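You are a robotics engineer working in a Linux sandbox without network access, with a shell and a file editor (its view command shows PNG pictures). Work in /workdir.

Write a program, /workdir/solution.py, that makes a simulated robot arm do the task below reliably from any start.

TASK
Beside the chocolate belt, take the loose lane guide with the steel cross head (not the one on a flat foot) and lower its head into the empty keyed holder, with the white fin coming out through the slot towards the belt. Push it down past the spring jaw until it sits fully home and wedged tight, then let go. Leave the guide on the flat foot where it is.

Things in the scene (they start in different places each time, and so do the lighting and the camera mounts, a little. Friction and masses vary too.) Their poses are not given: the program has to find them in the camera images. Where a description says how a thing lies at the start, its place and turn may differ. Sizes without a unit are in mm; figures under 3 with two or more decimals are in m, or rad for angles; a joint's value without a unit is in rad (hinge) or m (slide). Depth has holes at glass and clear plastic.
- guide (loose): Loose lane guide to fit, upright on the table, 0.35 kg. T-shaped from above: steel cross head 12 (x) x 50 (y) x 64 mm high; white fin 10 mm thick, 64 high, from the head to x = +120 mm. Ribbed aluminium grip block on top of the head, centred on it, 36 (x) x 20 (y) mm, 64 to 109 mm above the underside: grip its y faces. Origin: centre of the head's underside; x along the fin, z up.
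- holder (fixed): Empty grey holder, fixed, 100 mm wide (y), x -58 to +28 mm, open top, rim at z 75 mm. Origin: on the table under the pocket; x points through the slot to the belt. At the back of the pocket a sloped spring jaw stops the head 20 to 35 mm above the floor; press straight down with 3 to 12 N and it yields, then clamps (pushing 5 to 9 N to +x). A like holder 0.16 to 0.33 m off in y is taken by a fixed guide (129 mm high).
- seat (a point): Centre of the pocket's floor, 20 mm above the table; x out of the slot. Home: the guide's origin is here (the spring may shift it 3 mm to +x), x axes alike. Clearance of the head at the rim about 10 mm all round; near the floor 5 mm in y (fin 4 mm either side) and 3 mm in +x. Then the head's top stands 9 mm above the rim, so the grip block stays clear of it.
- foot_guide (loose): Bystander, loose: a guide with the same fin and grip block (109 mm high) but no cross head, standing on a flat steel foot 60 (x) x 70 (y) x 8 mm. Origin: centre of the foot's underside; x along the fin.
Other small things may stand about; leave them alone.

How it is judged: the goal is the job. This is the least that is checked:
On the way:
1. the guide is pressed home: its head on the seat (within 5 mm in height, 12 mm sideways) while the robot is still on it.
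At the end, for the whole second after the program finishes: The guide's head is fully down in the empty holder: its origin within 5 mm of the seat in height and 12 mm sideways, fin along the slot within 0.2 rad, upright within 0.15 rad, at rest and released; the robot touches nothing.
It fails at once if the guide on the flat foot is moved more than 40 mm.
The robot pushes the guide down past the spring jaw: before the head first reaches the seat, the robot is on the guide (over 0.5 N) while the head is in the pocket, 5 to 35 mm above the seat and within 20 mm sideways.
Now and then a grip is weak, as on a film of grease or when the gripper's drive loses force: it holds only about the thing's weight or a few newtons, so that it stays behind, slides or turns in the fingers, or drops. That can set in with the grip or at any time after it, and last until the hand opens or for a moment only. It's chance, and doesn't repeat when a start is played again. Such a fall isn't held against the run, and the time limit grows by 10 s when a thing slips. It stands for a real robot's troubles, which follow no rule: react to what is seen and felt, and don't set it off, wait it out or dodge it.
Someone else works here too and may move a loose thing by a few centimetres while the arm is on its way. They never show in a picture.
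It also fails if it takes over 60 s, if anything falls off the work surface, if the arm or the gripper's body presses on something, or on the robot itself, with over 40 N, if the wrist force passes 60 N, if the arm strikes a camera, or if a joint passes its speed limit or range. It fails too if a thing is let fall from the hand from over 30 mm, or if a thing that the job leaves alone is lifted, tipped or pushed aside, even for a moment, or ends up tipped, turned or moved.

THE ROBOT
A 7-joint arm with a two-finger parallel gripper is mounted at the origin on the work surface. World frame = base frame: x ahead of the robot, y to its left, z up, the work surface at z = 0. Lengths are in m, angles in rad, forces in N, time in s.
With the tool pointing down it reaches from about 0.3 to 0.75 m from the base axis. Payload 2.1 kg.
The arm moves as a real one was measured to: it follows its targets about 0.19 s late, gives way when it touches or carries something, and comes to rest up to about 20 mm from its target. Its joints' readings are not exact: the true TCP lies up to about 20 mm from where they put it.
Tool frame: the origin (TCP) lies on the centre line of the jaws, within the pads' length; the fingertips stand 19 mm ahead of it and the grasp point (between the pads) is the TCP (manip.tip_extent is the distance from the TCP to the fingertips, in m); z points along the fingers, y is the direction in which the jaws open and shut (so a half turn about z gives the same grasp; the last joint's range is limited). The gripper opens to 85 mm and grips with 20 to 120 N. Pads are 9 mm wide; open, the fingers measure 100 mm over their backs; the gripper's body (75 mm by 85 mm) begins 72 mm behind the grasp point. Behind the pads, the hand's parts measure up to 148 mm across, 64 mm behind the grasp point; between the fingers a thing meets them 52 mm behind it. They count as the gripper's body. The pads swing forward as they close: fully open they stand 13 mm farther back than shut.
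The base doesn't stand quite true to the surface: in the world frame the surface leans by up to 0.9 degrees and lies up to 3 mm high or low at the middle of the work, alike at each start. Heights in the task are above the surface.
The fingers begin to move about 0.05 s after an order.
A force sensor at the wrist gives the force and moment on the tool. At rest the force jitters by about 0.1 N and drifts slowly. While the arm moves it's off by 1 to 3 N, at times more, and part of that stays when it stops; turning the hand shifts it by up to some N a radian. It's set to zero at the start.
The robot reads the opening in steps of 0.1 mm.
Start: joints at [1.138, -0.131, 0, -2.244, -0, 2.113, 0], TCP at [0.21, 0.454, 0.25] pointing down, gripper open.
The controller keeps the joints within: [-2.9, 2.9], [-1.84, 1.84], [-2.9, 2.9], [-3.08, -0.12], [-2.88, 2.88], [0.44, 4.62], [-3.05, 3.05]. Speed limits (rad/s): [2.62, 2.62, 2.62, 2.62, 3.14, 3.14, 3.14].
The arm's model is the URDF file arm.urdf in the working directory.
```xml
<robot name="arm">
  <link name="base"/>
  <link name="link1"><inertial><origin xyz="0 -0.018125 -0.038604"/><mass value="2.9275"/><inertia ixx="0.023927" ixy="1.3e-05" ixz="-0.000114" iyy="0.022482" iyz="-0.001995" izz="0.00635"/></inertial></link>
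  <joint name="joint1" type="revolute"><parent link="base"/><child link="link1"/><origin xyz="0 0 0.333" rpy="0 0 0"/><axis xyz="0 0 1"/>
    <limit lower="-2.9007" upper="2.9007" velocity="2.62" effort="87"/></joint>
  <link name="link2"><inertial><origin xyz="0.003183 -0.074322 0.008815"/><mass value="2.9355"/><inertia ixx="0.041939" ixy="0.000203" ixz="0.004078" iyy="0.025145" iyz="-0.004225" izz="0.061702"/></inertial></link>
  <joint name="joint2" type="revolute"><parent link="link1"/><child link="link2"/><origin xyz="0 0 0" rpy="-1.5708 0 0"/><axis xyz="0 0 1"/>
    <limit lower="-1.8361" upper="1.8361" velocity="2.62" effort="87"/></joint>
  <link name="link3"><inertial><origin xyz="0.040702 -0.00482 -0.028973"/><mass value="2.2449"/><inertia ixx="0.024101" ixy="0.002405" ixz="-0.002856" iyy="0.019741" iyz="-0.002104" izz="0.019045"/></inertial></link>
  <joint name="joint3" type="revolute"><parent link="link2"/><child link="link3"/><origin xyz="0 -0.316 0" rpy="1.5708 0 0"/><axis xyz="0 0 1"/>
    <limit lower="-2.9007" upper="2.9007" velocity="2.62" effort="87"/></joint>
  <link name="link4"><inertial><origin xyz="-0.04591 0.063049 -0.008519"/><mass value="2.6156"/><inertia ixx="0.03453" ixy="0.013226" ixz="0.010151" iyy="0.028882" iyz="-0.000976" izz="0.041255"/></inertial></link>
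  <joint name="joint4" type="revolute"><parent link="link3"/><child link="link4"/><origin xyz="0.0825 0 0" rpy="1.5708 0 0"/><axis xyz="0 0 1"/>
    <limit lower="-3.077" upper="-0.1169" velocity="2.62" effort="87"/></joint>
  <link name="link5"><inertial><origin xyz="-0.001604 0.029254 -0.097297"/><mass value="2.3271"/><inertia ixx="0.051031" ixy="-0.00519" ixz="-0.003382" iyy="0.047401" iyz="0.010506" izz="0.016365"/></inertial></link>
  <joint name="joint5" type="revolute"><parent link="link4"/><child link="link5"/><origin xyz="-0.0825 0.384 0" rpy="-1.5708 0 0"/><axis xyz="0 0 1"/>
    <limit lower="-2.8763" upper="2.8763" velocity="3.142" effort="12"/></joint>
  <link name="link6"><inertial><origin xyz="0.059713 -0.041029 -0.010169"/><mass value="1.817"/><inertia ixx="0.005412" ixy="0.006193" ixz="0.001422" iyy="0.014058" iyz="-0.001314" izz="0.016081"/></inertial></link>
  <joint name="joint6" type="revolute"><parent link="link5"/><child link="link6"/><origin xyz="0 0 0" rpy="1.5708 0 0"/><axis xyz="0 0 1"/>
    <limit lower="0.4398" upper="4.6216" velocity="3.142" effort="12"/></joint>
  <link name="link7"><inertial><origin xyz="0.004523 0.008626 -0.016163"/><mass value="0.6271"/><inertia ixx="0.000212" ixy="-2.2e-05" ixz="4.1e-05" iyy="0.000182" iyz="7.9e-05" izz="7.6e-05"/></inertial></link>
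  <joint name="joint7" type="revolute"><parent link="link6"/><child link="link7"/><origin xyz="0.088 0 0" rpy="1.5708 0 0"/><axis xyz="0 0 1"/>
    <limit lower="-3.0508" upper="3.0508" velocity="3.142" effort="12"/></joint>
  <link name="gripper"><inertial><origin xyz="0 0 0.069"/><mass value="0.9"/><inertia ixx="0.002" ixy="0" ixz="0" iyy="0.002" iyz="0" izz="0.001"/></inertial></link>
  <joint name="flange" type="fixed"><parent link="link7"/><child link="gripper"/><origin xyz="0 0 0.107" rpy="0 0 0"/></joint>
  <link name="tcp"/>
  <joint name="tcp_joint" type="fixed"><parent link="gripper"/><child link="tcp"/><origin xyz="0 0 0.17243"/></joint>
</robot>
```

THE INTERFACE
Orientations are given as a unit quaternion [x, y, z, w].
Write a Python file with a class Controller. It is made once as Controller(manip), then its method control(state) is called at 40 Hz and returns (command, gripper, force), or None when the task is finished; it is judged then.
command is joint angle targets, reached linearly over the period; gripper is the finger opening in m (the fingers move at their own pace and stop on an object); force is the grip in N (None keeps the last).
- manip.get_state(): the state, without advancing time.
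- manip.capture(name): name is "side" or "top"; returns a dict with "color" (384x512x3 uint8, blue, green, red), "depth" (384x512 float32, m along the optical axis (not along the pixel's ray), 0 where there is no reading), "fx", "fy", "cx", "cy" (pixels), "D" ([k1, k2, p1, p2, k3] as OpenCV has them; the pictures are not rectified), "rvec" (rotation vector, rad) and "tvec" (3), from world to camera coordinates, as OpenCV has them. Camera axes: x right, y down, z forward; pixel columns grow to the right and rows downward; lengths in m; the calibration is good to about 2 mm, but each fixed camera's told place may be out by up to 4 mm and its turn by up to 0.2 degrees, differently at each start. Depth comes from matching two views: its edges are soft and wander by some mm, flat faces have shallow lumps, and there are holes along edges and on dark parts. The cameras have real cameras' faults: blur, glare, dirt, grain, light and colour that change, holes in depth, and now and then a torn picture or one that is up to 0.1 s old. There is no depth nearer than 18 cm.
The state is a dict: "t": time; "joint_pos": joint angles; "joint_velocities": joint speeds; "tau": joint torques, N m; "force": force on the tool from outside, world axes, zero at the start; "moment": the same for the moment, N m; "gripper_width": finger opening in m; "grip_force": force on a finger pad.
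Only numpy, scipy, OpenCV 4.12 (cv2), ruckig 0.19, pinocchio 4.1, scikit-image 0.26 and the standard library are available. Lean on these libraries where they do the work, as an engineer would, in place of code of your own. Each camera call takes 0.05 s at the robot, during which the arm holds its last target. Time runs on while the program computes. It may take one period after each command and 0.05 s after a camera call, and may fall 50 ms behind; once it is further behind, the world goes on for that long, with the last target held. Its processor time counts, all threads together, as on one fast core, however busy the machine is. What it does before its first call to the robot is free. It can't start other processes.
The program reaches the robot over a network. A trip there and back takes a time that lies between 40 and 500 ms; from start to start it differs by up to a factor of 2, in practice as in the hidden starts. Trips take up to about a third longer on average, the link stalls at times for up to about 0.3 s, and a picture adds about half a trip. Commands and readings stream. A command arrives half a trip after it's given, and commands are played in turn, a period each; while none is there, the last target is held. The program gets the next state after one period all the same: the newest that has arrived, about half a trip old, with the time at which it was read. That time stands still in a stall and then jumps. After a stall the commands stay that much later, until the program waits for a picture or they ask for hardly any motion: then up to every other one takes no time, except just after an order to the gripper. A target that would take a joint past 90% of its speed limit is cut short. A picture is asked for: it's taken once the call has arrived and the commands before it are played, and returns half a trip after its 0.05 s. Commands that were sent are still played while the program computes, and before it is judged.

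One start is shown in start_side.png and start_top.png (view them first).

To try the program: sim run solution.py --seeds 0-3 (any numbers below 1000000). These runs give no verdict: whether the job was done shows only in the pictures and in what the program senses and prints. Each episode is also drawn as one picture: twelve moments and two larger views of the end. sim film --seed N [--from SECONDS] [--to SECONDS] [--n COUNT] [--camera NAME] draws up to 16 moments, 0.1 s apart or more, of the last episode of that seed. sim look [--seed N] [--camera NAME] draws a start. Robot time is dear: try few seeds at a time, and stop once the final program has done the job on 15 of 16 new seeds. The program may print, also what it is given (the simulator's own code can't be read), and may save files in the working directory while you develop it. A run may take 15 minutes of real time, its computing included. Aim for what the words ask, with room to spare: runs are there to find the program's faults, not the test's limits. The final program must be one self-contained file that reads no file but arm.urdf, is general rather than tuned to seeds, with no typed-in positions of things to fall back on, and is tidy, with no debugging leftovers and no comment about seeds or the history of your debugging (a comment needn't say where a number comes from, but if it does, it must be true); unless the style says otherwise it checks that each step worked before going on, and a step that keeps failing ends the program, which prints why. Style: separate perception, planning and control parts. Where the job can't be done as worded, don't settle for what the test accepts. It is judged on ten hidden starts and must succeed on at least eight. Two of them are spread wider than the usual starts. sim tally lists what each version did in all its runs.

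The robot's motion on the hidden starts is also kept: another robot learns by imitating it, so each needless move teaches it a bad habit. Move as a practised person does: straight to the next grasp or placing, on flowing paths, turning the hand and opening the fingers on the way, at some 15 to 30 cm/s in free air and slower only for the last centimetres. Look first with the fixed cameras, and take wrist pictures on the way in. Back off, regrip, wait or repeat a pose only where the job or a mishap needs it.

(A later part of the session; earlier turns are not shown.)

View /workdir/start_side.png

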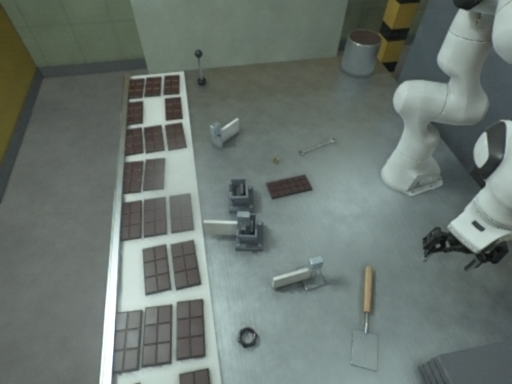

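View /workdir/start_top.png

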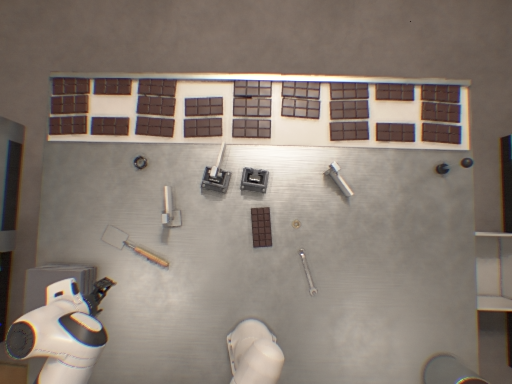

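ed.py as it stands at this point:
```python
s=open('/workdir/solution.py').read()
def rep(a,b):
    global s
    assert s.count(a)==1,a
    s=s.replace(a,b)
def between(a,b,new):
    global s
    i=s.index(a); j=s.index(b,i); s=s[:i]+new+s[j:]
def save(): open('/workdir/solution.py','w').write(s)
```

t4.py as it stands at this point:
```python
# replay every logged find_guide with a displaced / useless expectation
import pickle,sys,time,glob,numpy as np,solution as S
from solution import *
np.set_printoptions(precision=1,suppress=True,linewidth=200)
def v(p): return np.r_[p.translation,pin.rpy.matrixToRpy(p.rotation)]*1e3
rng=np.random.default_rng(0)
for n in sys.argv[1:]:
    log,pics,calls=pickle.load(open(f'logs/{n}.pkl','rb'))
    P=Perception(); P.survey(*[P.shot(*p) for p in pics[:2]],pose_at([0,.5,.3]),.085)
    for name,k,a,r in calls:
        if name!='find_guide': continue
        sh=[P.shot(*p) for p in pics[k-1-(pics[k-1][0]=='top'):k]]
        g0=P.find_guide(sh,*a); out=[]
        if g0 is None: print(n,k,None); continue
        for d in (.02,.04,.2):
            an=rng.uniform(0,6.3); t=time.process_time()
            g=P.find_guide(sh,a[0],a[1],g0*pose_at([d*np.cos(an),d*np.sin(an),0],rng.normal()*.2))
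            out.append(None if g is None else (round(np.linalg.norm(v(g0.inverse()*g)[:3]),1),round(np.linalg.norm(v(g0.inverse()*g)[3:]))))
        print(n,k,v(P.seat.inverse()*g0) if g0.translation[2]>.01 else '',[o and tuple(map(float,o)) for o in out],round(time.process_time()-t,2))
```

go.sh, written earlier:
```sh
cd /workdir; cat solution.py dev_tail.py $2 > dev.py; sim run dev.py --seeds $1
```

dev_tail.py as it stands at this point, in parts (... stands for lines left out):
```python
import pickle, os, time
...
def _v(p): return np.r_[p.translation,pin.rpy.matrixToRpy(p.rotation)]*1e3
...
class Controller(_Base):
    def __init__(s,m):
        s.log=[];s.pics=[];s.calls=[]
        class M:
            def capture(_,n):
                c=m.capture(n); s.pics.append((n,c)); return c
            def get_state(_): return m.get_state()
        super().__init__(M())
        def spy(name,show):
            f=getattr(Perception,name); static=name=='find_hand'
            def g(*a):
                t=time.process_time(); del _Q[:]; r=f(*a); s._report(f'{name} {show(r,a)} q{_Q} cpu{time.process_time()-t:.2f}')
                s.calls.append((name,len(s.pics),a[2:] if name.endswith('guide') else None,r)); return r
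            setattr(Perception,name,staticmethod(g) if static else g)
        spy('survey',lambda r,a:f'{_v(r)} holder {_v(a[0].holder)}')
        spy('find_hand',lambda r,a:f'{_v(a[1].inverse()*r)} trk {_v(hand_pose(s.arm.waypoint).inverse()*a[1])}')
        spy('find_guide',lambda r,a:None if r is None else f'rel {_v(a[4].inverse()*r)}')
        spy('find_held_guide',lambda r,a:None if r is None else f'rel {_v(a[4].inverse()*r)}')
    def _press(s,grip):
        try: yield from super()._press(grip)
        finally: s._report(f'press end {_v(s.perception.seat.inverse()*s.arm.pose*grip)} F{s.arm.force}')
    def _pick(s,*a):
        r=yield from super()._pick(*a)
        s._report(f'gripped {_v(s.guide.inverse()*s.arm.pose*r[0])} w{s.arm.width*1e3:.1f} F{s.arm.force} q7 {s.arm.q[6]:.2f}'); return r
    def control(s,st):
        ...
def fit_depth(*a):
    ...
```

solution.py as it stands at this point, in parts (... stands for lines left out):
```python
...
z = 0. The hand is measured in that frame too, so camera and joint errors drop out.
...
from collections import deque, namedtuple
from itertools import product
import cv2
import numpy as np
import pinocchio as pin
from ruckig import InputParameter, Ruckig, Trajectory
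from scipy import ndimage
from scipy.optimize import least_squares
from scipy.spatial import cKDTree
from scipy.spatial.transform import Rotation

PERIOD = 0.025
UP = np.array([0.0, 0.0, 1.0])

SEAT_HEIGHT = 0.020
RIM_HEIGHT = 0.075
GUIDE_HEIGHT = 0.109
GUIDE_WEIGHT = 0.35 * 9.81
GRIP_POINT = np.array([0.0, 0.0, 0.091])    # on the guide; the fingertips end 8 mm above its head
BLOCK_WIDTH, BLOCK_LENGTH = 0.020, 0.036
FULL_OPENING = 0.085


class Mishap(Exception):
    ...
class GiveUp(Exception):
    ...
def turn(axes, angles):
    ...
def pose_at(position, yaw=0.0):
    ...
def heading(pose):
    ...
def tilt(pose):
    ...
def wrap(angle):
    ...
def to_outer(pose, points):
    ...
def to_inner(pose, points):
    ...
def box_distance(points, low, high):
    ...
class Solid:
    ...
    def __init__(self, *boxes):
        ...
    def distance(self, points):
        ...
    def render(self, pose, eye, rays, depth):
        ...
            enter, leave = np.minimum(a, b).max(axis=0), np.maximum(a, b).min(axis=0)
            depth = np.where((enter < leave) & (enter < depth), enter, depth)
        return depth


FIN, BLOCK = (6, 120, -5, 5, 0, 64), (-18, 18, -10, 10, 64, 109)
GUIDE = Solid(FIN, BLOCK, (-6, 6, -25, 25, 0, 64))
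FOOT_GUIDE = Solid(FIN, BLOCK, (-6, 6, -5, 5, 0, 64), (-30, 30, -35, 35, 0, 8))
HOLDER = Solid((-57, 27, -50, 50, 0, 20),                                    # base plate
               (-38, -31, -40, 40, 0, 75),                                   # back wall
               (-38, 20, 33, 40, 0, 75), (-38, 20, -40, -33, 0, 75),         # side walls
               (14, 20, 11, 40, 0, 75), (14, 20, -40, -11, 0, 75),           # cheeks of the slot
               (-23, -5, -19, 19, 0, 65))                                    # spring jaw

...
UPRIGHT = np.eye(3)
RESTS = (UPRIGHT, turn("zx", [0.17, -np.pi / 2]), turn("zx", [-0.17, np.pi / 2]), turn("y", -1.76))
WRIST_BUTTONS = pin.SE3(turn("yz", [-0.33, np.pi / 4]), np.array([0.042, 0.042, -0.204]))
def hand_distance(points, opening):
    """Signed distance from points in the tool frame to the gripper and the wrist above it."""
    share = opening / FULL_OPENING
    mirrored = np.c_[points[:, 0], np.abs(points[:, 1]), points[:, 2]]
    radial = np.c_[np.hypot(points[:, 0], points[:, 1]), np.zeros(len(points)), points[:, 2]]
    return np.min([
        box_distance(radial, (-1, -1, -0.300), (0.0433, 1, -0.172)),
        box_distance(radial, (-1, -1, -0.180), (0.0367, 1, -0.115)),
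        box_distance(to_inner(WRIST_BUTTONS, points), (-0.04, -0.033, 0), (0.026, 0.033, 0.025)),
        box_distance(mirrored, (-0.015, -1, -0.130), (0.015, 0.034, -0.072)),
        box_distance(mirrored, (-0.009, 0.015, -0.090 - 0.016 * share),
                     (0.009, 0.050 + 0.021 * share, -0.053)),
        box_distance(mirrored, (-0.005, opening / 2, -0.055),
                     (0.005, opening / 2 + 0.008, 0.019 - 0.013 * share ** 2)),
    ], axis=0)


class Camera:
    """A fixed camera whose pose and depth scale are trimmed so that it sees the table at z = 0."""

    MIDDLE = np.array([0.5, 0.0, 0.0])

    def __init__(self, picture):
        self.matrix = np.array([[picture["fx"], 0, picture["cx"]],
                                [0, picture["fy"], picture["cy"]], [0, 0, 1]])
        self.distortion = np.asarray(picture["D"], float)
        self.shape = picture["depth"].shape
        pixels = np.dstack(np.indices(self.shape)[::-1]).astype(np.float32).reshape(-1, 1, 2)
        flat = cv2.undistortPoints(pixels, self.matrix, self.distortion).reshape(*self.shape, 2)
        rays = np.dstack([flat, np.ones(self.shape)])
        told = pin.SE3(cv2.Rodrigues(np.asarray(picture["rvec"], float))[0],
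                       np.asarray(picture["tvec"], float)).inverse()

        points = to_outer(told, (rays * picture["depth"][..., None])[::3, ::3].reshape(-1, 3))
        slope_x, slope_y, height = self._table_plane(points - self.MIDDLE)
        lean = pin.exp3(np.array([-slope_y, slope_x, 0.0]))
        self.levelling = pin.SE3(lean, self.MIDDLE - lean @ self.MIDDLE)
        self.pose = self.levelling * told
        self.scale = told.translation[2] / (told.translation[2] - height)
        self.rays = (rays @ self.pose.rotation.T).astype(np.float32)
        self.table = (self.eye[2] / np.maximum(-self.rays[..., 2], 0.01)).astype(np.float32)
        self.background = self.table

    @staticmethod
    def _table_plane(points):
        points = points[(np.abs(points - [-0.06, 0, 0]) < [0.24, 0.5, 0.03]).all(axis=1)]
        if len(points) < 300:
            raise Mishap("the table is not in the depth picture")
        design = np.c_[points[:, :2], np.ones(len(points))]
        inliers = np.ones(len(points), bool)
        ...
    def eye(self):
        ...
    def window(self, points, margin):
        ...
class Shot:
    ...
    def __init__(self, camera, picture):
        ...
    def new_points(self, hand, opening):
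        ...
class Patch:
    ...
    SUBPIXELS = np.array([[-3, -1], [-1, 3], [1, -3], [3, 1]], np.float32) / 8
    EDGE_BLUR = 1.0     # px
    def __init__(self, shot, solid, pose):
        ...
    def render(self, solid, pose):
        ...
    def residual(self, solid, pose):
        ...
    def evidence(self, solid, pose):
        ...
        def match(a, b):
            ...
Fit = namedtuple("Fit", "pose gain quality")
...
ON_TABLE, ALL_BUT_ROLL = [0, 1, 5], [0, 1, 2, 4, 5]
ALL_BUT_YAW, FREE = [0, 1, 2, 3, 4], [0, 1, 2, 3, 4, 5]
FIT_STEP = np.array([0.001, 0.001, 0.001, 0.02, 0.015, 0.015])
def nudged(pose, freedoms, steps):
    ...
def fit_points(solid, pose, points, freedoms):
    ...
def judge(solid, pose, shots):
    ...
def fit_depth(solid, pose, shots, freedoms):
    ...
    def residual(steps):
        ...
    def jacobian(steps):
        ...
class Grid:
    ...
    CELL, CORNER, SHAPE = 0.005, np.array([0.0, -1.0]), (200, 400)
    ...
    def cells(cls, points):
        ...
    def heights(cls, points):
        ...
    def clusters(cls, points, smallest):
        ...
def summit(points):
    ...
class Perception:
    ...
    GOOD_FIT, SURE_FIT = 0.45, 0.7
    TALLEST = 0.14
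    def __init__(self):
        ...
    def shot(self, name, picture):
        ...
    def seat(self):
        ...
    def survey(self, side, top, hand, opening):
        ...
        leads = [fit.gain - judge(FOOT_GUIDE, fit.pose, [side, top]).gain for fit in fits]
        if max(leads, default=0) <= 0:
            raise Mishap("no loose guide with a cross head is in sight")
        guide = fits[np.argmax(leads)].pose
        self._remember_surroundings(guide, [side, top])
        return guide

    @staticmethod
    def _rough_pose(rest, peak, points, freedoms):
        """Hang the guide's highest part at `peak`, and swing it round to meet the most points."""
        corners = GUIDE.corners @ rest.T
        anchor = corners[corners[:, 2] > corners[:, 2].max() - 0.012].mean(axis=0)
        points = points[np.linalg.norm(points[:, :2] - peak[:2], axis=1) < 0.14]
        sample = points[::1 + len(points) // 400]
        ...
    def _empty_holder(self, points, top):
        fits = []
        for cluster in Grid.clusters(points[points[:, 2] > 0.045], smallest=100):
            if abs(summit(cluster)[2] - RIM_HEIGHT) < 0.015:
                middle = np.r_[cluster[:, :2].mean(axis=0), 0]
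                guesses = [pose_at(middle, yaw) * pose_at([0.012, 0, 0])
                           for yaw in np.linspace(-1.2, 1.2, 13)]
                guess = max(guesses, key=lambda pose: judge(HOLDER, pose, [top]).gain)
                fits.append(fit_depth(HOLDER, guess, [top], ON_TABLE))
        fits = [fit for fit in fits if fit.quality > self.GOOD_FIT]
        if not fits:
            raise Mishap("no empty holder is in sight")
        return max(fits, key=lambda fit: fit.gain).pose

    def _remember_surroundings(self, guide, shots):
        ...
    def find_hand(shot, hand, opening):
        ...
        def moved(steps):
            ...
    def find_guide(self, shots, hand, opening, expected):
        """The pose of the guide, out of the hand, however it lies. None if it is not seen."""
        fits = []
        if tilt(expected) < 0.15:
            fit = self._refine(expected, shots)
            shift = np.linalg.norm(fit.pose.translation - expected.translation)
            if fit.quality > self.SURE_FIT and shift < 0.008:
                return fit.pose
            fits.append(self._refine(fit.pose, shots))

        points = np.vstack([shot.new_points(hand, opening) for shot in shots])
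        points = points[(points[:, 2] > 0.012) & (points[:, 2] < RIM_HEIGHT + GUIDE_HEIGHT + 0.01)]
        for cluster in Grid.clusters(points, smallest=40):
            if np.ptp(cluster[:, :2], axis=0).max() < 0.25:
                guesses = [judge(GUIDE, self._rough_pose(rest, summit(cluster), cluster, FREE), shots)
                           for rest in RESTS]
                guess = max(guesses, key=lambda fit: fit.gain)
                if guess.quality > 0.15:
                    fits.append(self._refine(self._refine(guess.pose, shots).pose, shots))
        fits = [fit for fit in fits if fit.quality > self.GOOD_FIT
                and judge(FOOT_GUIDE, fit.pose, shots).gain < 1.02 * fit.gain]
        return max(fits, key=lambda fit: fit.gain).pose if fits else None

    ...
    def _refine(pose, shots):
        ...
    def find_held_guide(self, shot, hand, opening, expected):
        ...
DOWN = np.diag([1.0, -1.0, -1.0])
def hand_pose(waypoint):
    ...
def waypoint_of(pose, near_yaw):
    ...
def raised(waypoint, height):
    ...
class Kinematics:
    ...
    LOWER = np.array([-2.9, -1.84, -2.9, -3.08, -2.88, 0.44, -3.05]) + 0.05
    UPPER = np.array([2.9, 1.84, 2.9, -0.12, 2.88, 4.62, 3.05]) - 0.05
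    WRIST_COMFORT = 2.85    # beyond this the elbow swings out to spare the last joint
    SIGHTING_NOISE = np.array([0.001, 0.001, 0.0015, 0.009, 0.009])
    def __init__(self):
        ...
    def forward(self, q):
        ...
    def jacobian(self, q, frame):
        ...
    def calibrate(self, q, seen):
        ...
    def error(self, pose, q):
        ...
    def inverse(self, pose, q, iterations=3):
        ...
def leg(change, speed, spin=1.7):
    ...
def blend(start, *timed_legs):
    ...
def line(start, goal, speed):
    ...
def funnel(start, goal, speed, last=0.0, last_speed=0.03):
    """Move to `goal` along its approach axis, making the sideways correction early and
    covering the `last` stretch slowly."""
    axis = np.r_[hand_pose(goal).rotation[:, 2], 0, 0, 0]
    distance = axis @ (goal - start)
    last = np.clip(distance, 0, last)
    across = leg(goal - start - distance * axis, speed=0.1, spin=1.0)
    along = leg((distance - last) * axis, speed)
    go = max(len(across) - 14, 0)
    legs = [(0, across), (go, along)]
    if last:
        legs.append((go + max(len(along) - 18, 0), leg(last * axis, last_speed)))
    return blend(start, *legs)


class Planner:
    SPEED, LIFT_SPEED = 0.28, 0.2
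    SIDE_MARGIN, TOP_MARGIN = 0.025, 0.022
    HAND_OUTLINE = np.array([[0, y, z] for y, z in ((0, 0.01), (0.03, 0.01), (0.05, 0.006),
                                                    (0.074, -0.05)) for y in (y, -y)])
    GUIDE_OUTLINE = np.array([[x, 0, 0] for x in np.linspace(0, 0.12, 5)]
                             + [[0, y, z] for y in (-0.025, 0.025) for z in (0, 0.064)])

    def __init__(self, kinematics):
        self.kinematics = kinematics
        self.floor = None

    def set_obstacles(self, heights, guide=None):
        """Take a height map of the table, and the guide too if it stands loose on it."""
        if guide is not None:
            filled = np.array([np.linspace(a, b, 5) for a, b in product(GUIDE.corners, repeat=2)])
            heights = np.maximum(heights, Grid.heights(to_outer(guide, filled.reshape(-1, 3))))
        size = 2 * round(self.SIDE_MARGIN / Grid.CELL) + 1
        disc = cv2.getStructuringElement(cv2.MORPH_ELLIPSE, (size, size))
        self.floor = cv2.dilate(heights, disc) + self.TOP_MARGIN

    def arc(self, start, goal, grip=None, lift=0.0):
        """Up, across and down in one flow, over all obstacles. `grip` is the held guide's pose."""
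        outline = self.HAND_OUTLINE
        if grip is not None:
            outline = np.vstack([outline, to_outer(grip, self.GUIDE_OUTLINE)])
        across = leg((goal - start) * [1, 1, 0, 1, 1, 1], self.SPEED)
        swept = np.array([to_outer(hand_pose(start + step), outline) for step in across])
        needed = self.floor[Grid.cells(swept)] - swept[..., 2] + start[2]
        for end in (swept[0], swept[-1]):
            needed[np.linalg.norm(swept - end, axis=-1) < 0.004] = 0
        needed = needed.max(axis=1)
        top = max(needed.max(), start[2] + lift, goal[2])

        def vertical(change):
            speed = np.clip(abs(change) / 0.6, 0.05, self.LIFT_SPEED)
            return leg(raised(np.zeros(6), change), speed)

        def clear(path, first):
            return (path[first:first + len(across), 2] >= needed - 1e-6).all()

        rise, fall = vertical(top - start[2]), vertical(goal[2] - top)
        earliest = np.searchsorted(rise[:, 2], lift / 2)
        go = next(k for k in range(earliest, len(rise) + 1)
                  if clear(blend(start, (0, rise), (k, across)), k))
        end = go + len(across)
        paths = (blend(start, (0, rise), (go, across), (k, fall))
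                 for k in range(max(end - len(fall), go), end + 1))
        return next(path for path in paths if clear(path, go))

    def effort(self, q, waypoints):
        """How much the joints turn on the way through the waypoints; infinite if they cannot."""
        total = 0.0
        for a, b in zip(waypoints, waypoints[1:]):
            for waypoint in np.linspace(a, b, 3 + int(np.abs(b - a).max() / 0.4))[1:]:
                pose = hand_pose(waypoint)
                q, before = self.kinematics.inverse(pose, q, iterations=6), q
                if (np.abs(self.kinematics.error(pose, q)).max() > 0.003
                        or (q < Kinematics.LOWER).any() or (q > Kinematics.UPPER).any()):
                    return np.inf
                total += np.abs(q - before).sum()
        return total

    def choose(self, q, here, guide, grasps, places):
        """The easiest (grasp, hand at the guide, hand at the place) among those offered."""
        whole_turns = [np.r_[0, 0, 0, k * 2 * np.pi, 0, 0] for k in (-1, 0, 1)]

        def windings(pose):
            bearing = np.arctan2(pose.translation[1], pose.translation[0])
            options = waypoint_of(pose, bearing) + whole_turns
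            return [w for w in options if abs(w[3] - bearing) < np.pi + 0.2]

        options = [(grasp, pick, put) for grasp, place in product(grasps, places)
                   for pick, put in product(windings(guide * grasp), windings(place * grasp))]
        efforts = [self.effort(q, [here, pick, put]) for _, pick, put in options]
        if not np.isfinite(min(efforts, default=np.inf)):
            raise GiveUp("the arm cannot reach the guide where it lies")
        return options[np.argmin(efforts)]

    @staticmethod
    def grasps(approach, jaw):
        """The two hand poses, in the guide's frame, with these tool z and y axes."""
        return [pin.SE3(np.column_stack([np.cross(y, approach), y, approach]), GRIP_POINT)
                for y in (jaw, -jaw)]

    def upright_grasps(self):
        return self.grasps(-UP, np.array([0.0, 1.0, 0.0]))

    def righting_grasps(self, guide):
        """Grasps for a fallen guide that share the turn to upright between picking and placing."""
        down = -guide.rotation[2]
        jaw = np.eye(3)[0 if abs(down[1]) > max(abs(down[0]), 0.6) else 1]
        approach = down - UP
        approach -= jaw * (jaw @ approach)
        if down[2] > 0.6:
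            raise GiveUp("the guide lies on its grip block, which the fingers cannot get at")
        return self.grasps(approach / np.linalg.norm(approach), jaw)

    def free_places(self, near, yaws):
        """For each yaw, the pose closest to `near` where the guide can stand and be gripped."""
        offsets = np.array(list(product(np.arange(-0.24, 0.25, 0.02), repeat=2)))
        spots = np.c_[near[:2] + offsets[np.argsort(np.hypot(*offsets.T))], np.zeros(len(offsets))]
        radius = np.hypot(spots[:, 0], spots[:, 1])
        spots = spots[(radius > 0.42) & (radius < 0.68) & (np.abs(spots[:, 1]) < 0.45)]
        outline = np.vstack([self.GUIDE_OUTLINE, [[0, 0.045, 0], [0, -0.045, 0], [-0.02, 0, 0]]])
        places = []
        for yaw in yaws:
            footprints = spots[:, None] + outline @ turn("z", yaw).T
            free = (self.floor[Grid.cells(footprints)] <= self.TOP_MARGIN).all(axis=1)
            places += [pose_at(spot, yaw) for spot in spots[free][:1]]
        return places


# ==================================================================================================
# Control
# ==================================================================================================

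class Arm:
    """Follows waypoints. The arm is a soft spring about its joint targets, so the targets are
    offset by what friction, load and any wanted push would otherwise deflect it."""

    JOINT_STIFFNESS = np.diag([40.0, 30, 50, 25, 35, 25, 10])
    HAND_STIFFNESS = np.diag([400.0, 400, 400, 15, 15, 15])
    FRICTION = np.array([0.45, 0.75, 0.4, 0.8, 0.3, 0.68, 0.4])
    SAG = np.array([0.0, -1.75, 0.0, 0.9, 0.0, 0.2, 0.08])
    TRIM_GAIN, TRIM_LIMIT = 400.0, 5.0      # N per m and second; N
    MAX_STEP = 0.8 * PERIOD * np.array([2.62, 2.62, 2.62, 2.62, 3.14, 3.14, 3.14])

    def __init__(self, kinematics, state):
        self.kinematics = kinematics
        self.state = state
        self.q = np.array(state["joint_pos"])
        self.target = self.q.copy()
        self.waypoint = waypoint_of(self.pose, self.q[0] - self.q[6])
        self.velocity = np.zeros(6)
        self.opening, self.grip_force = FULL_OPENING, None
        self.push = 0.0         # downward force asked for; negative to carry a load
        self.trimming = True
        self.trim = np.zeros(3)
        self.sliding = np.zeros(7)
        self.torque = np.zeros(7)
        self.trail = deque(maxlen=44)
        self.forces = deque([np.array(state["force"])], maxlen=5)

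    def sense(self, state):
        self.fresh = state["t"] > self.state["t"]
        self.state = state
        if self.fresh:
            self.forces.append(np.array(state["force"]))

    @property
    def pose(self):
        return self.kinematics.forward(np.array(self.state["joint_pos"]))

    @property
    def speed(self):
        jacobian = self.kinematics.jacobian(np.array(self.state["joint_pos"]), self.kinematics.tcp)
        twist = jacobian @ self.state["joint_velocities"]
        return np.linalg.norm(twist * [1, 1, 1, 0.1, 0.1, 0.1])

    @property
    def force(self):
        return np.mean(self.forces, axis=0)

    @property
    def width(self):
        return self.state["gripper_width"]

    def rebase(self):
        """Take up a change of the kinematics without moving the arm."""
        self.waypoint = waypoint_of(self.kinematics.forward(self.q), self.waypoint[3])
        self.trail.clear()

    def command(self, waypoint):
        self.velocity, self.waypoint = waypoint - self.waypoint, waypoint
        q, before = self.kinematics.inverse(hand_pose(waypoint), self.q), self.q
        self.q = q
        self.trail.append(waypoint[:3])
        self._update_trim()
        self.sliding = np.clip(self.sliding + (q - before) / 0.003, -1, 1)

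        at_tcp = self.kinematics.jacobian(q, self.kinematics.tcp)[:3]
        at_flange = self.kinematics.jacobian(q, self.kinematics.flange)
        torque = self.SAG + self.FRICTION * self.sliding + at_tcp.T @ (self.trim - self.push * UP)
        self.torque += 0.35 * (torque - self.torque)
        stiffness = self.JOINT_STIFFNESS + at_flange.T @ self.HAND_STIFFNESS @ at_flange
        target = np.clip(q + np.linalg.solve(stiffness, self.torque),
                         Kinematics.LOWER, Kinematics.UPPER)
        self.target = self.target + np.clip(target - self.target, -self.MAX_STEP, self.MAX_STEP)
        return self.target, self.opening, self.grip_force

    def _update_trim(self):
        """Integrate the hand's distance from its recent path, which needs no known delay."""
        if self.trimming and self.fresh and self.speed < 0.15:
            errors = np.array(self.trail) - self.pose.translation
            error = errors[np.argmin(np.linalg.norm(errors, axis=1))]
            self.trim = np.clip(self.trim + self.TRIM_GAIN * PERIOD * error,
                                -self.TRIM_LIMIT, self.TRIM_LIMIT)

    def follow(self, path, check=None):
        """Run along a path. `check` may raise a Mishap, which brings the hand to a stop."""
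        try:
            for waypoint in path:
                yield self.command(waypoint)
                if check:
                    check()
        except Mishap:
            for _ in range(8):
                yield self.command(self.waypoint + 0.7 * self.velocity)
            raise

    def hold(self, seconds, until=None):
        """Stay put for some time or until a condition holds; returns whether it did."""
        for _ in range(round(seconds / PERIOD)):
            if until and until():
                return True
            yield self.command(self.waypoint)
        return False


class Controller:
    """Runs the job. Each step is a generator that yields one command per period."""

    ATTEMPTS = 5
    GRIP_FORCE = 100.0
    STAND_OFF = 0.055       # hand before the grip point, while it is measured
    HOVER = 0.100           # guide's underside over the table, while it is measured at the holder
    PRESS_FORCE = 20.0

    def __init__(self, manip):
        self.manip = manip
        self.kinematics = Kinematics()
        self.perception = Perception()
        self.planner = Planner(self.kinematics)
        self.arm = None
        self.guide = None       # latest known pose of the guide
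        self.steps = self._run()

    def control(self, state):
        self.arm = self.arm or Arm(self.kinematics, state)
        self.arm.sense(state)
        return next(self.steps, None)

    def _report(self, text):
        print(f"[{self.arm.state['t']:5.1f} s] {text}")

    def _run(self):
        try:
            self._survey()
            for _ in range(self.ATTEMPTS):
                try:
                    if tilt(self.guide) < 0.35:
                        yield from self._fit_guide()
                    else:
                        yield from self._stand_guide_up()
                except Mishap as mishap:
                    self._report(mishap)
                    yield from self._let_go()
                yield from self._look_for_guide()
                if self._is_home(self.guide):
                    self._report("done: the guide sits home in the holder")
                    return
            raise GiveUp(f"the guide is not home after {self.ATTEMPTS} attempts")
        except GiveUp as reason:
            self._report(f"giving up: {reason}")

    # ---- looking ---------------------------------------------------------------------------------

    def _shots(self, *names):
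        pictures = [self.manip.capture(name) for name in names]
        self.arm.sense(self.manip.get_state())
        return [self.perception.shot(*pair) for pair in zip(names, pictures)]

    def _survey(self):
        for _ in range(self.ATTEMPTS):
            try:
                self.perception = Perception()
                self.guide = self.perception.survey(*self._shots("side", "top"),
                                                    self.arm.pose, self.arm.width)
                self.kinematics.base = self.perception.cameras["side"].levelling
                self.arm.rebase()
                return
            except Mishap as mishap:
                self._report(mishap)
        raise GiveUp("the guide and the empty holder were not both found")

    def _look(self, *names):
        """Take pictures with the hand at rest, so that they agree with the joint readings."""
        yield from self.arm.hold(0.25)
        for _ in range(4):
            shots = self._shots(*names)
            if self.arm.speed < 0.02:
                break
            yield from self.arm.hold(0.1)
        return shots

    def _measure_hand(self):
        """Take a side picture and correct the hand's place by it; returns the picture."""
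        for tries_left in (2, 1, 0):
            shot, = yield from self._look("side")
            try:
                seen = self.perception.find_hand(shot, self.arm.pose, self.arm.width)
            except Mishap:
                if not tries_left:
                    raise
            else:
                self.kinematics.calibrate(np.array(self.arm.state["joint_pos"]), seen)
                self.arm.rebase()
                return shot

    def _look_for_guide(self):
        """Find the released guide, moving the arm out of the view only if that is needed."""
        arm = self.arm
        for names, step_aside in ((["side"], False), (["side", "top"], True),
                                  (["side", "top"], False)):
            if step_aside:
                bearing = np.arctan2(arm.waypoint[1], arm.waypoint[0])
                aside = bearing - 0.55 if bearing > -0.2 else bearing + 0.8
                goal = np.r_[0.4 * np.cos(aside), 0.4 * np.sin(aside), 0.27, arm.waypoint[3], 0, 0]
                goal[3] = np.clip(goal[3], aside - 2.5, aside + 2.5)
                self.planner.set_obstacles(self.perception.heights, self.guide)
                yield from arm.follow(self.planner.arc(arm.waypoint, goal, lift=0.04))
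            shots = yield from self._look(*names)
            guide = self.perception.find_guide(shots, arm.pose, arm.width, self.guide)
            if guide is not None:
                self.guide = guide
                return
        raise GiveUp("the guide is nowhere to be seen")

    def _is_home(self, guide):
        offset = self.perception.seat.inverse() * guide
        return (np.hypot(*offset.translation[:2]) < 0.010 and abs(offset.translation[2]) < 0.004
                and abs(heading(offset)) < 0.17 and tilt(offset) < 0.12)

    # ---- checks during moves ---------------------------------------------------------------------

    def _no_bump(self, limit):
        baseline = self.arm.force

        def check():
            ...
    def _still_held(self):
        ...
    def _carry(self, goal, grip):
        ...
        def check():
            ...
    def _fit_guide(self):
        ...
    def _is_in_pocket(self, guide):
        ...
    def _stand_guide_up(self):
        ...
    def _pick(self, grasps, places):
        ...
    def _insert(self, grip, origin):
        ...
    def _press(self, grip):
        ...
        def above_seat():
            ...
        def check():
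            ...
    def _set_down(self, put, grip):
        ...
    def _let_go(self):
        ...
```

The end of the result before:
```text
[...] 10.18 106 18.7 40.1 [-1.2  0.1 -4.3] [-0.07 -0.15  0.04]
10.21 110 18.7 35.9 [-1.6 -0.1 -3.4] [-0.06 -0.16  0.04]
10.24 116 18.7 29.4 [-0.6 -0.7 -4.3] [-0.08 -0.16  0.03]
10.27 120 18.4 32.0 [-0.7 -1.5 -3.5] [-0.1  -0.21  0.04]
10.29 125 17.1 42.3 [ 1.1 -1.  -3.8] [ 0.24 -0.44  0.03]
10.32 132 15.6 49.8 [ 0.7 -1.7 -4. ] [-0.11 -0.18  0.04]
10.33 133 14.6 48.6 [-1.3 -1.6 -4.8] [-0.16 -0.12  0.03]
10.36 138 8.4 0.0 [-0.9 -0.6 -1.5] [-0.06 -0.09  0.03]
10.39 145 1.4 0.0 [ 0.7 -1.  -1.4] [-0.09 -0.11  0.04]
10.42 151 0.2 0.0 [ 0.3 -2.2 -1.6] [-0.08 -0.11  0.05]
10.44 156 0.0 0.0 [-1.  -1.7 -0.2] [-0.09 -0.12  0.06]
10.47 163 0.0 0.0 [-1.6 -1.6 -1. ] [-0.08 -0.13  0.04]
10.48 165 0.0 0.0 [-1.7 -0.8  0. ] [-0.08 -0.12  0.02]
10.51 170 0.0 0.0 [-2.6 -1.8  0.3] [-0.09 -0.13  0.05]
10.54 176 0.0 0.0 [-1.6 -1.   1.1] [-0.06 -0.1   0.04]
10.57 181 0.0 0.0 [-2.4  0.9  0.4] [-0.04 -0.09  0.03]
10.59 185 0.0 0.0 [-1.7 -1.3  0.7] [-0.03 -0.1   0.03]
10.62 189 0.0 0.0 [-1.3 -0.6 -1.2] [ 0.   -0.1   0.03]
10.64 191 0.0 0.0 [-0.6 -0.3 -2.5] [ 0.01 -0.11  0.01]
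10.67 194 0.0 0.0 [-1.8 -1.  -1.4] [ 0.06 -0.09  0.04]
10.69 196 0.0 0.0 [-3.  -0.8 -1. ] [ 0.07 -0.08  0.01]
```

```bash
cd /workdir; export OMP_NUM_THREADS=1 OPENBLAS_NUM_THREADS=1; python3 - <<'E'
from ed import *
between("            if np.ptp(cluster[:, :2], axis=0).max() < 0.25:","        fits = [fit for fit in fits if fit.quality > self.GOOD_FIT\n                and judge",'''            if np.ptp(cluster[:, :2], axis=0).max() < 0.25:
                guesses = [judge(GUIDE, pose, shots) for pose in self._guesses(cluster)]
                for guess in sorted(guesses, key=lambda fit: fit.gain)[-2:]:
                    if guess.quality > 0.15:
                        fits.append(self._refine(self._refine(guess.pose, shots).pose, shots))
''')
rep('''    @staticmethod
    def _refine(''','''    def _guesses(self, cluster):
        """Rough poses for each way of resting: hung from the cluster's top, or laid along it."""
        middle = cluster[:, :2].mean(axis=0)
        axis = np.linalg.eigh(np.cov(cluster[:, :2].T))[1][:, -1]
        for rest in RESTS:
            yield self._rough_pose(rest, summit(cluster), cluster, FREE)
        for rest, half_turns in product(RESTS[:3], (0, 1)):
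            rotation = turn("z", np.arctan2(axis[1], axis[0]) + half_turns * np.pi) @ rest
            place = np.r_[middle - (rotation @ GUIDE_MIDDLE)[:2],
                          -(GUIDE.corners @ rotation[2]).min()]
            freedoms = ON_TABLE if rest is UPRIGHT else FREE
            yield fit_points(GUIDE, pin.SE3(rotation, place), cluster, freedoms)

    @staticmethod
    def _refine(''')
rep("FOOT_GUIDE = Solid","GUIDE_MIDDLE = np.array([0.042, 0.0, 0.046])    # of its surface\nFOOT_GUIDE = Solid")

rep('''        self.guide = None       # latest known pose of the guide
''','''        self.guide = None       # where the guide was last seen or left
        self.grip = None        # its pose in the hand, while it is off its support
        self.pressed = False
''')
between("            for _ in range(self.ATTEMPTS):\n                try:\n                    if tilt","            raise GiveUp(f\"the guide is not home",'''            for _ in range(self.ATTEMPTS):
                self.pressed = False
                try:
                    if tilt(self.guide) < 0.6:
                        yield from self._fit_guide()
                    else:
                        yield from self._stand_guide_up()
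                except Mishap as mishap:
                    self._report(mishap)
                    yield from self._put_aside()
                yield from self._let_go()
                yield from self._look_for_guide()
                if self.pressed and self._is_home():
                    self._report("done: the guide sits home in the holder")
                    return
''')
between("    def _is_home","    # ---- checks during",'''    # ---- checks ----------------------------------------------------------------------------------

    def _is_home(self):
        offset = self.perception.seat.inverse() * self.guide
        return (np.hypot(*offset.translation[:2]) < 0.011 and offset.translation[2] < 0.005
                and abs(heading(offset)) < 0.17 and tilt(offset) < 0.12)

    def _is_in_pocket(self):
        offset = self.perception.seat.inverse() * self.guide
        return (np.hypot(*offset.translation[:2]) < 0.015 and offset.translation[2] < 0.042
                and abs(heading(offset)) < 0.3)

''')
i=s_i=None
import ed
ed.s=ed.s[:ed.s.index("    # ---- checks during")]+'''    def _is_held(self):
        return self.grip is not None and self.arm.width > 0.75 * BLOCK_WIDTH

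    def _watch(self, force_limit):
        """A check for moves through free air: no bump, and no loss of what the hand holds."""
        baseline = self.arm.force

        def check():
            self._check_grip()
            if np.linalg.norm(self.arm.force - baseline) > force_limit:
                raise Mishap("the hand met something on its way")
        return check

    def _check_grip(self):
        if self.grip is not None and not self._is_held():
            self.arm.push = 0.0
            raise Mishap("the guide slipped out of the fingers")

    # ---- steps of the job ------------------------------------------------------------------------

    def _fit_guide(self):
        hover = self.perception.holder * pose_at([0, 0, self.HOVER])
        above = yield from self._pick(self.planner.upright_grasps(), [hover])
        if self._is_in_pocket():
            yield from self._press()
            return
        yield from self._carry(above)
        for tries_left in (2, 1, 0):
            yield from self._measure_grip()
            try:
                yield from self._press()
                return
            except Mishap as mishap:
                if not (tries_left and self._is_held()):
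                    raise
                self._report(f"{mishap}: lifting it to look again")
                self.arm.push = -GUIDE_WEIGHT
                yield from self.arm.follow(line(self.arm.waypoint, self._holding_at(hover), 0.12))
                self.arm.trimming = True

    def _stand_guide_up(self):
        self._report("the guide has fallen over: standing it up")
        yaws = heading(self.perception.holder) + np.arange(8) * np.pi / 4
        self.planner.set_obstacles(self.perception.heights)
        places = self.planner.free_places(self.guide.translation, yaws)
        put = yield from self._pick(self.planner.righting_grasps(self.guide), places)
        yield from self._set_down(put)

    def _holding_at(self, pose):
        """The waypoint that brings the held guide to `pose`."""
        return waypoint_of(pose * self.grip.inverse(), self.arm.waypoint[3])

    def _pick(self, grasps, places):
        """Grip the guide so that it can go to one of the places; returns the waypoint for that."""
        arm = self.arm
        grasp, pick, put = self.planner.choose(arm.q, arm.waypoint, self.guide, grasps, places)
        block = BLOCK_LENGTH if abs(grasp.rotation[0, 1]) > 0.5 else BLOCK_WIDTH
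        before = waypoint_of(self.guide * grasp * pose_at([0, 0, -self.STAND_OFF]), pick[3])
        arm.opening, arm.grip_force = FULL_OPENING, self.GRIP_FORCE
        self.planner.set_obstacles(self.perception.heights, self.guide)
        yield from arm.follow(self.planner.arc(arm.waypoint, before), self._watch(25.0))

        shot = yield from self._measure_hand()
        if tilt(self.guide) < 0.6:      # a fallen guide is hidden by the slanting hand
            guide = self.perception.find_guide([shot], arm.pose, arm.width, self.guide)
            if guide is None:
                raise Mishap("the guide is not to be seen under the hand")
            change, self.guide = self.guide.inverse() * guide, guide
            if np.linalg.norm(change.translation) > 0.08 or np.linalg.norm(pin.log3(change.rotation)) > 0.8:
                raise Mishap("the guide has been moved far")

        arm.opening = block + 0.04
        pick = waypoint_of(self.guide * grasp, pick[3])
        yield from arm.follow(funnel(arm.waypoint, pick, speed=0.12), self._watch(12.0))
        yield from arm.hold(0.1)
        arm.opening, arm.trimming = 0.0, False
        yield from arm.hold(2.0, until=lambda: arm.width < block - 0.006
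                            or (arm.width < block + 0.004 and arm.state["grip_force"] > 15))
        arm.trimming = True
        if abs(arm.width - block) > 0.005:
            raise Mishap(f"the fingers closed to {1000 * arm.width:.0f} mm, not on the grip block")
        self.grip = grasp.inverse()
        return put

    def _carry(self, goal):
        arm = self.arm
        arm.push, arm.trimming = -GUIDE_WEIGHT, True
        self.planner.set_obstacles(self.perception.heights)
        yield from arm.follow(self.planner.arc(arm.waypoint, goal, self.grip, lift=0.05),
                              self._watch(35.0))

    def _measure_grip(self):
        """See how the guide sits in the hand."""
        arm = self.arm
        for _ in range(3):
            shot = yield from self._measure_hand()
            self._check_grip()
            guide = self.perception.find_held_guide(shot, arm.pose, arm.width, arm.pose * self.grip)
            if guide is not None:
                break
        else:
            raise Mishap("the guide is not to be seen in the hand")
        grip = arm.pose.inverse() * guide
        slip, self.grip = self.grip.inverse() * grip, grip
        if tilt(slip) > 0.2 or np.linalg.norm(slip.act(GRIP_POINT) - GRIP_POINT) > 0.015:
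            raise Mishap("the guide has shifted in the fingers")

    def _press(self):
        """Lower the head into the pocket and push it past the jaw onto the seat."""
        arm = self.arm
        home = self.perception.seat * pose_at([0.002, 0, 0])
        baseline, load = arm.force[2], arm.push

        def above_seat(hand):
            return (hand * self.grip).translation[2] - SEAT_HEIGHT

        def check():
            self._check_grip()
            height = above_seat(arm.pose)
            arm.trimming = height > RIM_HEIGHT - SEAT_HEIGHT
            into_jaw = np.clip(1 - above_seat(hand_pose(arm.waypoint)) / JAW_HEIGHT, 0, 1)
            arm.push = load + 6.0 * into_jaw
            if height > JAW_HEIGHT + 0.01 and arm.force[2] - baseline > 12.0:
                raise Mishap("the guide caught on the rim")

        yield from arm.follow(funnel(arm.waypoint, self._holding_at(home), 0.08, last=0.03), check)

        # It is home when it is down and stays put under well more than the jaw's force.
        heights = deque(maxlen=8)
        for period in range(round(4.0 / PERIOD)):
            limit = self.PRESS_FORCE * (1.0 if period * PERIOD < 2.2 else 1.5)
            arm.push = min(arm.push + 18.0 * PERIOD, limit)
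            yield arm.command(arm.waypoint)
            if arm.fresh:
                heights.append(above_seat(arm.pose))
            if (len(heights) == heights.maxlen and np.ptp(heights) < 0.0007 and heights[-1] < 0.008
                    and arm.force[2] - baseline > 0.85 * self.PRESS_FORCE):
                self.guide, self.grip, self.pressed = home, None, True
                return
        raise Mishap(f"the guide stuck {1000 * above_seat(arm.pose):.0f} mm above the seat")

    def _set_down(self, put):
        """Stand the held guide on the table, finding the table by touch."""
        arm = self.arm
        yield from self._carry(raised(put, 0.04))
        baseline = arm.force[2]

        def landed():
            return arm.force[2] - baseline > 5.0

        for waypoint in funnel(arm.waypoint, raised(put, -0.012), 0.06, last=0.025):
            if landed():
                break
            yield arm.command(waypoint)
        yield from arm.hold(1.0, until=landed)
        self.guide, self.grip = hand_pose(put) * self.grip, None

    def _put_aside(self):
        """After a mishap, stand the guide on a free spot if it is still in the hand."""
        if not self._is_held():
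            return
        guide = self.arm.pose * self.grip
        self.planner.set_obstacles(self.perception.heights)
        places = self.planner.free_places(guide.translation, [heading(guide)])
        if not places:
            raise GiveUp("there is no free place to set the guide down")
        try:
            yield from self._set_down(self._holding_at(places[0]))
        except Mishap as mishap:
            if self._is_held():
                raise GiveUp(f"{mishap}, and the guide cannot be set down") from mishap
            self._report(mishap)

    def _let_go(self):
        """Take the force off, open the fingers and draw the hand back clear of the guide."""
        arm = self.arm
        arm.trimming, self.grip = False, None
        for push in np.linspace(arm.push, 0.0, 2 + int(abs(arm.push) / 2)):
            arm.push = push
            yield arm.command(arm.waypoint)
        loose = min(max(arm.width, BLOCK_WIDTH) + 0.012, FULL_OPENING - 0.003)
        arm.opening = FULL_OPENING
        if not (yield from arm.hold(2.0, until=lambda: arm.width > loose)):
            raise GiveUp("the fingers do not open")
        hand = hand_pose(arm.waypoint)
        way = self.RETREAT - np.linalg.norm(self.guide.act(GRIP_POINT) - hand.translation)
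        if way > 0.03:
            back = waypoint_of(hand * pose_at([0, 0, -way]), arm.waypoint[3])
            yield from arm.follow(line(arm.waypoint, back, speed=0.2))
        arm.trimming = True
'''
rep("    PRESS_FORCE = 20.0","    RETREAT = 0.075\n    PRESS_FORCE = 22.0")
rep("RIM_HEIGHT = 0.075\n","RIM_HEIGHT = 0.075\nJAW_HEIGHT = 0.035      # the most above the seat that the jaw stops the head\n")
save()
E
python3 - <<'E'
s=open('dev_tail.py').read()
s=s.replace("def _press(s,grip):\n        try: yield from super()._press(grip)","def _press(s):\n        grip=s.grip\n        try: yield from super()._press()").replace("s.arm.pose*r[0]","s.arm.pose*s.grip")
open('dev_tail.py','w').write(s)
E
python3 t4.py 0 4 6 9; sh go.sh 10-17 | grep -v drawn
```

```text
0 4  [(0.1, 1.0), (0.1, 1.0), (0.1, 1.0)] 0.17
0 6 [  2.1   0.7  -1.9   0.1  -4.1 -29.8] [(0.9, 11.0), (0.4, 6.0), (0.4, 6.0)] 0.2
4 4  [(0.1, 1.0), (0.1, 1.0), (0.1, 1.0)] 0.16
4 6 [ 5.3 -0.8  0.8 -0.1 -3.8 32.5] [(1.9, 20.0), (1.9, 20.0), (1.9, 20.0)] 0.18
6 4  [(0.2, 2.0), (0.2, 1.0), (0.2, 1.0)] 0.17
6 6 [  1.8   0.8  -0.2  -0.4  20.5 -34.9] [(0.5, 7.0), (0.5, 5.0), (0.2, 5.0)] 0.17
9 4  [(0.2, 4.0), (0.3, 4.0), (0.2, 4.0)] 0.15
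9 5  [(0.0, 0.0), (0.0, 0.0), (0.0, 0.0)] 0.16
9 6  [(1.0, 14.0), (1.0, 14.0), (1.0, 14.0)] 0.14
9 7  [(0.3, 4.0), (0.1, 1.0), (0.0, 0.0)] 0.15
9 8  [(0.8, 6.0), (0.1, 0.0), (0.1, 0.0)] 0.14
9 10 [  4.1  -4.   -3.1  -0.5 -21.7  49.9] [(0.2, 1.0), (0.2, 1.0), (0.2, 1.0)] 0.18
seed 10: ran (14.94 s, 0.24 s of it while the program computed)
  peaks (forces smoothed over 0.04 s; joint_speed as a share of its limit): {'wrist_N': 18.49, 'joint_speed': 0.31}
  printed:
    [  0.3 s] survey [  476.5  -219.9     0.      0.      0.  -1008.8] holder [ 653.1   17.5    0.     0.     0.  -146.8] q[79, 77, 80, 75, 75, 77, 81, 79] cpu0.15
    [  4.0 s] find_hand [-13.5  -1.4   1.5   2.5 -26.4  -0. ] trk [ 2.6  1.1  4.8  1.1 -3.1 -1. ] q[] cpu0.02
    [  4.0 s] find_guide rel [ 0.   0.6 -0.   0.  -0.   6.7] q[78] cpu0.01
    [  5.9 s] gripped [-1.3  0.5  0.2  2.3  2.1 -2. ] w19.3 F[0.1 0.9 3.5] q7 0.59
    [  8.8 s] find_hand [  1.4  -6.4  -1.9  35.4 -14.   -0.2] trk [-1.3 -1.1  3.1 -2.8 -2.8  1.9] q[] cpu0.01
    [  8.8 s] find_held_guide rel [  0.3  -2.4  -1.2  -0.1  16.5 -15.3] q[80] cpu0.02
    [ 11.8 s] press end [ 1.8 -1.2  0.9  2.1 -0.4 -4.1] F[-2.1  0.9 14.7]
    [ 13.6 s] find_guide rel [ -5.9  -0.1   3.   -0.8  70.3 -21.6] q[82] cpu0.02
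    [ 13.6 s] done: the guide sits home in the holder
    log 10
seed 11: ran (16.65 s, 0.25 s of it while the program computed)
  peaks (forces smoothed over 0.04 s; joint_speed as a share of its limit): {'wrist_N': 21.04, 'joint_speed': 0.43}
  printed:
    [  0.3 s] survey [ 490.3 -310.2    0.     0.    -0.  2510.1] holder [ 473.3  111.3    0.     0.     0.  -216.8] q[71, 77, 81, 72, 72, 75, 72, 73] cpu0.16
    [  4.4 s] find_hand [ -9.7  -6.3   1.2  12.1 -61.7  -0.4] trk [ 1.1 -1.4  0.2  3.9  4.6 -1.1] q[] cpu0.01
    [  4.4 s] find_guide rel [ -2.8   3.4  -0.    0.    0.  -59.7] q[77] cpu0.01
    [  6.1 s] gripped [ 1.1 -0.3 -2.2 -2.1 -0.9 -0.4] w18.6 F[-0.8  0.7  2. ] q7 0.14
    [ 10.1 s] find_hand [  1.1   6.3  -0.4 -34.7  -2.7   0. ] trk [1.2 0.  0.3 2.9 3.9 3.3] q[] cpu0.01
    [ 10.1 s] find_held_guide rel [  5.   -0.6   2.6  -0.4 -28.3  31.8] q[82] cpu0.03
    [ 13.3 s] press end [ 3.7 -1.9  0.2 -0.3 -5.1  1.5] F[-2.3 -0.1 16.4]
    [ 15.3 s] find_guide rel [ 0.1 -1.7  0.7  0.1  4.6 25.4] q[87] cpu0.01
    [ 15.3 s] done: the guide sits home in the holder
    log 12
seed 12: ran (19.04 s, 0.35 s of it while the program computed)
  peaks (forces smoothed over 0.04 s; joint_speed as a share of its limit): {'wrist_N': 18.26, 'joint_speed': 0.37}
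  printed:
    [  0.3 s] survey [ 553.8  389.8    0.     0.     0.  -751.5] holder [ 505.8  -73.9    0.     0.     0.  -114. ] q[71, 79, 83, 80, 80, 82, 70, 79] cpu0.16
    [  2.9 s] find_hand [ -8.   10.3   4.2 -26.7 -25.7   0.3] trk [ 4.8 -4.   2.3 12.1  2.   1.1] q[] cpu0.02
    [  2.9 s] find_guide rel [ 0.  -0.   0.   0.   0.  -0.1] q[82] cpu0.01
    [  4.6 s] gripped [-0.4  0.  -1.8  1.4  6.6 -2.1] w19.3 F[-0.1  0.5  2.3] q7 1.38
    [  5.6 s] the guide slipped out of the fingers
    [  6.4 s] find_guide rel [ -0.4   1.8   0.    0.    0.  -12.8] q[80] cpu0.01
    [  8.0 s] find_hand [-1.9 -3.2 -2.4  8.6 -9.4 -0. ] trk [-1.8 -2.4  1.5  3.7 -3.6  1.1] q[] cpu0.02
    [  8.0 s] find_guide rel [-0.4 -1.   0.   0.  -0.  14.6] q[78] cpu0.01
    [  9.5 s] gripped [ 0.4  2.4 -1.5  6.2 -2.1 -3.6] w18.5 F[0.3 1.  2.6] q7 1.38
    [ 12.5 s] find_hand [ 3.1 -0.2 -1.7  8.3  5.2  0. ] trk [ 0.3  4.   0.7  4.5 -0.6  6.6] q[] cpu0.02
    [ 12.5 s] find_held_guide rel [-3.8 -1.1  3.7  0.5 47.1 19.2] q[78] cpu0.03
    [ 15.8 s] press end [  5.8   1.    1.6   5.2 -10.6  -2.1] F[-1.1  0.8 14.9]
    [ 17.7 s] find_guide rel [  0.6   1.9   0.9  -0.1  19.3 -13.2] q[85] cpu0.02
    [ 17.7 s] done: the guide sits home in the holder
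    log 14
seed 13: ran (13.88 s, 0.38 s of it while the program computed)
  peaks (forces smoothed over 0.04 s; joint_speed as a share of its limit): {'wrist_N': 18.43, 'joint_speed': 0.23}; upsets: ['guide was moved 32 mm at 1.7 s']
  printed:
    [  0.3 s] survey [ 486.   260.2    0.     0.    -0.  1174.5] holder [565.6 -72.6   0.    0.    0.  -66.8] q[81, 68, 83, 76, 76, 79, 79, 68] cpu0.18
    [  2.6 s] find_hand [ -3.7 -12.6   1.6  35.7   2.9   0.1] trk [-0.   4.   2.5  2.9  4.7  4.6] q[] cpu0.02
    [  2.6 s] find_guide rel [-32.7   5.1   0.    0.   -0.   17.5] q[86, 86, 86, 86, 86, 86] cpu0.12
    [  4.7 s] gripped [ 0.3  2.4 -0.7  3.8 -3.6 -2.9] w19.3 F[-0.7 -1.1  4.8] q7 -0.72
    [  7.5 s] find_hand [ 1.9 -5.3 -1.3 31.6  5.1  0.1] trk [-0.1  2.1 -1.4  5.2 -0.1  2.6] q[] cpu0.02
    [  7.5 s] find_held_guide rel [-2.  -4.6  0.8  0.2 23.6 19.7] q[79] cpu0.02
    [ 10.7 s] press end [ 3.5  0.5  0.6  2.5 -5.6 -7.2] F[ 0.8 -0.1 15.2]
    [ 12.6 s] find_guide rel [  1.6   2.5  -0.    0.2 -21.2 -22.9] q[85] cpu0.01
    [ 12.6 s] done: the guide sits home in the holder
    log 11
seed 14: ran (16.92 s, 0.32 s of it while the program computed)
  peaks (forces smoothed over 0.04 s; joint_speed as a share of its limit): {'wrist_N': 20.8, 'joint_speed': 0.85}
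  printed:
    [  0.3 s] survey [  475.7   473.3     0.      0.      0.  -1852.4] holder [480.1 -14.4   0.    0.   -0.  154.2] q[81, 72, 75, 73, 73, 74, 82, 71] cpu0.18
    [  2.7 s] find_hand [-2.7 -7.   2.  30.4  5.4  0.1] trk [ 3.2  4.9  2.7 -1.5 14.4  5.1] q[] cpu0.02
    [  2.7 s] find_guide rel [ -0.5  -0.1   0.    0.    0.  -73.9] q[89] cpu0.01
    [  4.4 s] gripped [-0.5  0.2 -1.2 -4.2  5.  -1.6] w18.1 F[ 1.  -0.2  1.5] q7 -0.42
    [  8.9 s] find_hand [ -2.3   6.   -1.8 -22.7  -1.1   0. ] trk [ 1.4  1.8  1.4 -4.7  4.4 -0.8] q[] cpu0.02
    [  8.9 s] find_held_guide rel [-11.8  -0.1   4.2   2.1  57.2  86. ] q[81] cpu0.04
    [ 12.7 s] press end [ 1.7  3.9  2.1  8.3 -6.6  1.1] F[ 3.8  1.2 14.3]
    [ 15.5 s] find_guide rel [  0.9   1.9  -0.6   0.1  -8.  -16.9] q[82] cpu0.01
    [ 15.5 s] done: the guide sits home in the holder
    log 16
seed 15: ran (15.73 s, 0.28 s of it while the program computed)
  peaks (forces smoothed over 0.04 s; joint_speed as a share of its limit): {'wrist_N': 19.64, 'joint_speed': 0.31}
  printed:
    [  0.3 s] survey [  533.   -285.2     0.      0.      0.  -1528.1] holder [ 662.7   87.7    0.     0.     0.  -198. ] q[74, 74, 81, 77, 77, 78, 74, 74] cpu0.15
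    [  4.3 s] find_hand [-12.9   8.3   1.2 -33.3 -43.4   0.7] trk [ 3.6 -1.9  4.   4.3  1.1  0.2] q[] cpu0.02
    [  4.3 s] find_guide rel [-0.5 -1.4  0.   0.  -0.  14.1] q[78] cpu0.00
    [  6.0 s] gripped [-1.5 -0.  -1.1  0.9  2.2 -3.1] w18.5 F[-0.9 -0.5  1.6] q7 1.05
    [  9.5 s] find_hand [ 1.1 -6.8  0.1 36.1  7.6  0.1] trk [-3.  -0.2  3.8 -7.  -2.8  0.5] q[] cpu0.01
    [  9.5 s] find_held_guide rel [ 2.4 -4.6  1.6 -0.  -0.9  3.1] q[78] cpu0.04
    [ 12.5 s] press end [ 3.1 -0.8  1.2  0.4 -3.6  3.1] F[-3.6 -1.8 14.8]
    [ 14.4 s] find_guide rel [ 2.3 -0.8  0.9  0.   2.9  2.5] q[83] cpu0.02
    [ 14.4 s] done: the guide sits home in the holder
    log 15
seed 16: ran (4.2 s, 0.84 s of it while the program computed)
  peaks (forces smoothed over 0.04 s; joint_speed as a share of its limit): {'wrist_N': 0.04, 'joint_speed': 0.0}
  printed:
    [  0.4 s] no loose guide with a cross head is in sight
    [  1.0 s] no loose guide with a cross head is in sight
    [  1.6 s] no loose guide with a cross head is in sight
    [  2.1 s] no loose guide with a cross head is in sight
    [  2.7 s] no loose guide with a cross head is in sight
    [  2.7 s] giving up: the guide and the empty holder were not both found
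    log 13
seed 17: ran (13.41 s, 0.24 s of it while the program computed)
  peaks (forces smoothed over 0.04 s; joint_speed as a share of its limit): {'wrist_N': 18.98, 'joint_speed': 0.55}
  printed:
    [  0.3 s] survey [  443.4   265.4     0.      0.      0.  -1280.3] holder [615.7  28.7   0.    0.    0.  -34.2] q[87, 73, 82, 76, 76, 78, 83, 68] cpu0.18
    [  2.9 s] find_hand [ -3.3  13.3   2.  -28.7 -14.5   0.2] trk [ 2.5 -1.7  2.4 -1.   0.6 -1.5] q[] cpu0.04
    [  2.9 s] find_guide rel [ 1.  -0.9  0.   0.  -0.   1.2] q[82] cpu0.01
    [  4.6 s] gripped [-1.6  0.2 -0.7  1.6  4.3 -1. ] w17.7 F[ 1.4 -0.7 -0.1] q7 1.83
    [  7.3 s] find_hand [ -1.3  -2.6  -4.1  17.9 -14.6  -0.1] trk [2.  1.5 0.1 6.9 4.6 5.7] q[] cpu0.02
    [  7.3 s] find_held_guide rel [ -3.6  -0.4  -0.8  -0.2  36.1 -11. ] q[82] cpu0.03
    [ 10.3 s] press end [ 2.6  2.5  1.1  8.8 -5.  -2.3] F[-2.3  0.2 15.2]
    [ 12.1 s] find_guide rel [  0.1   0.9  -0.3   0.   -0.4 -19.4] q[86] cpu0.01
    [ 12.1 s] done: the guide sits home in the holder
    log 17
8 run
```

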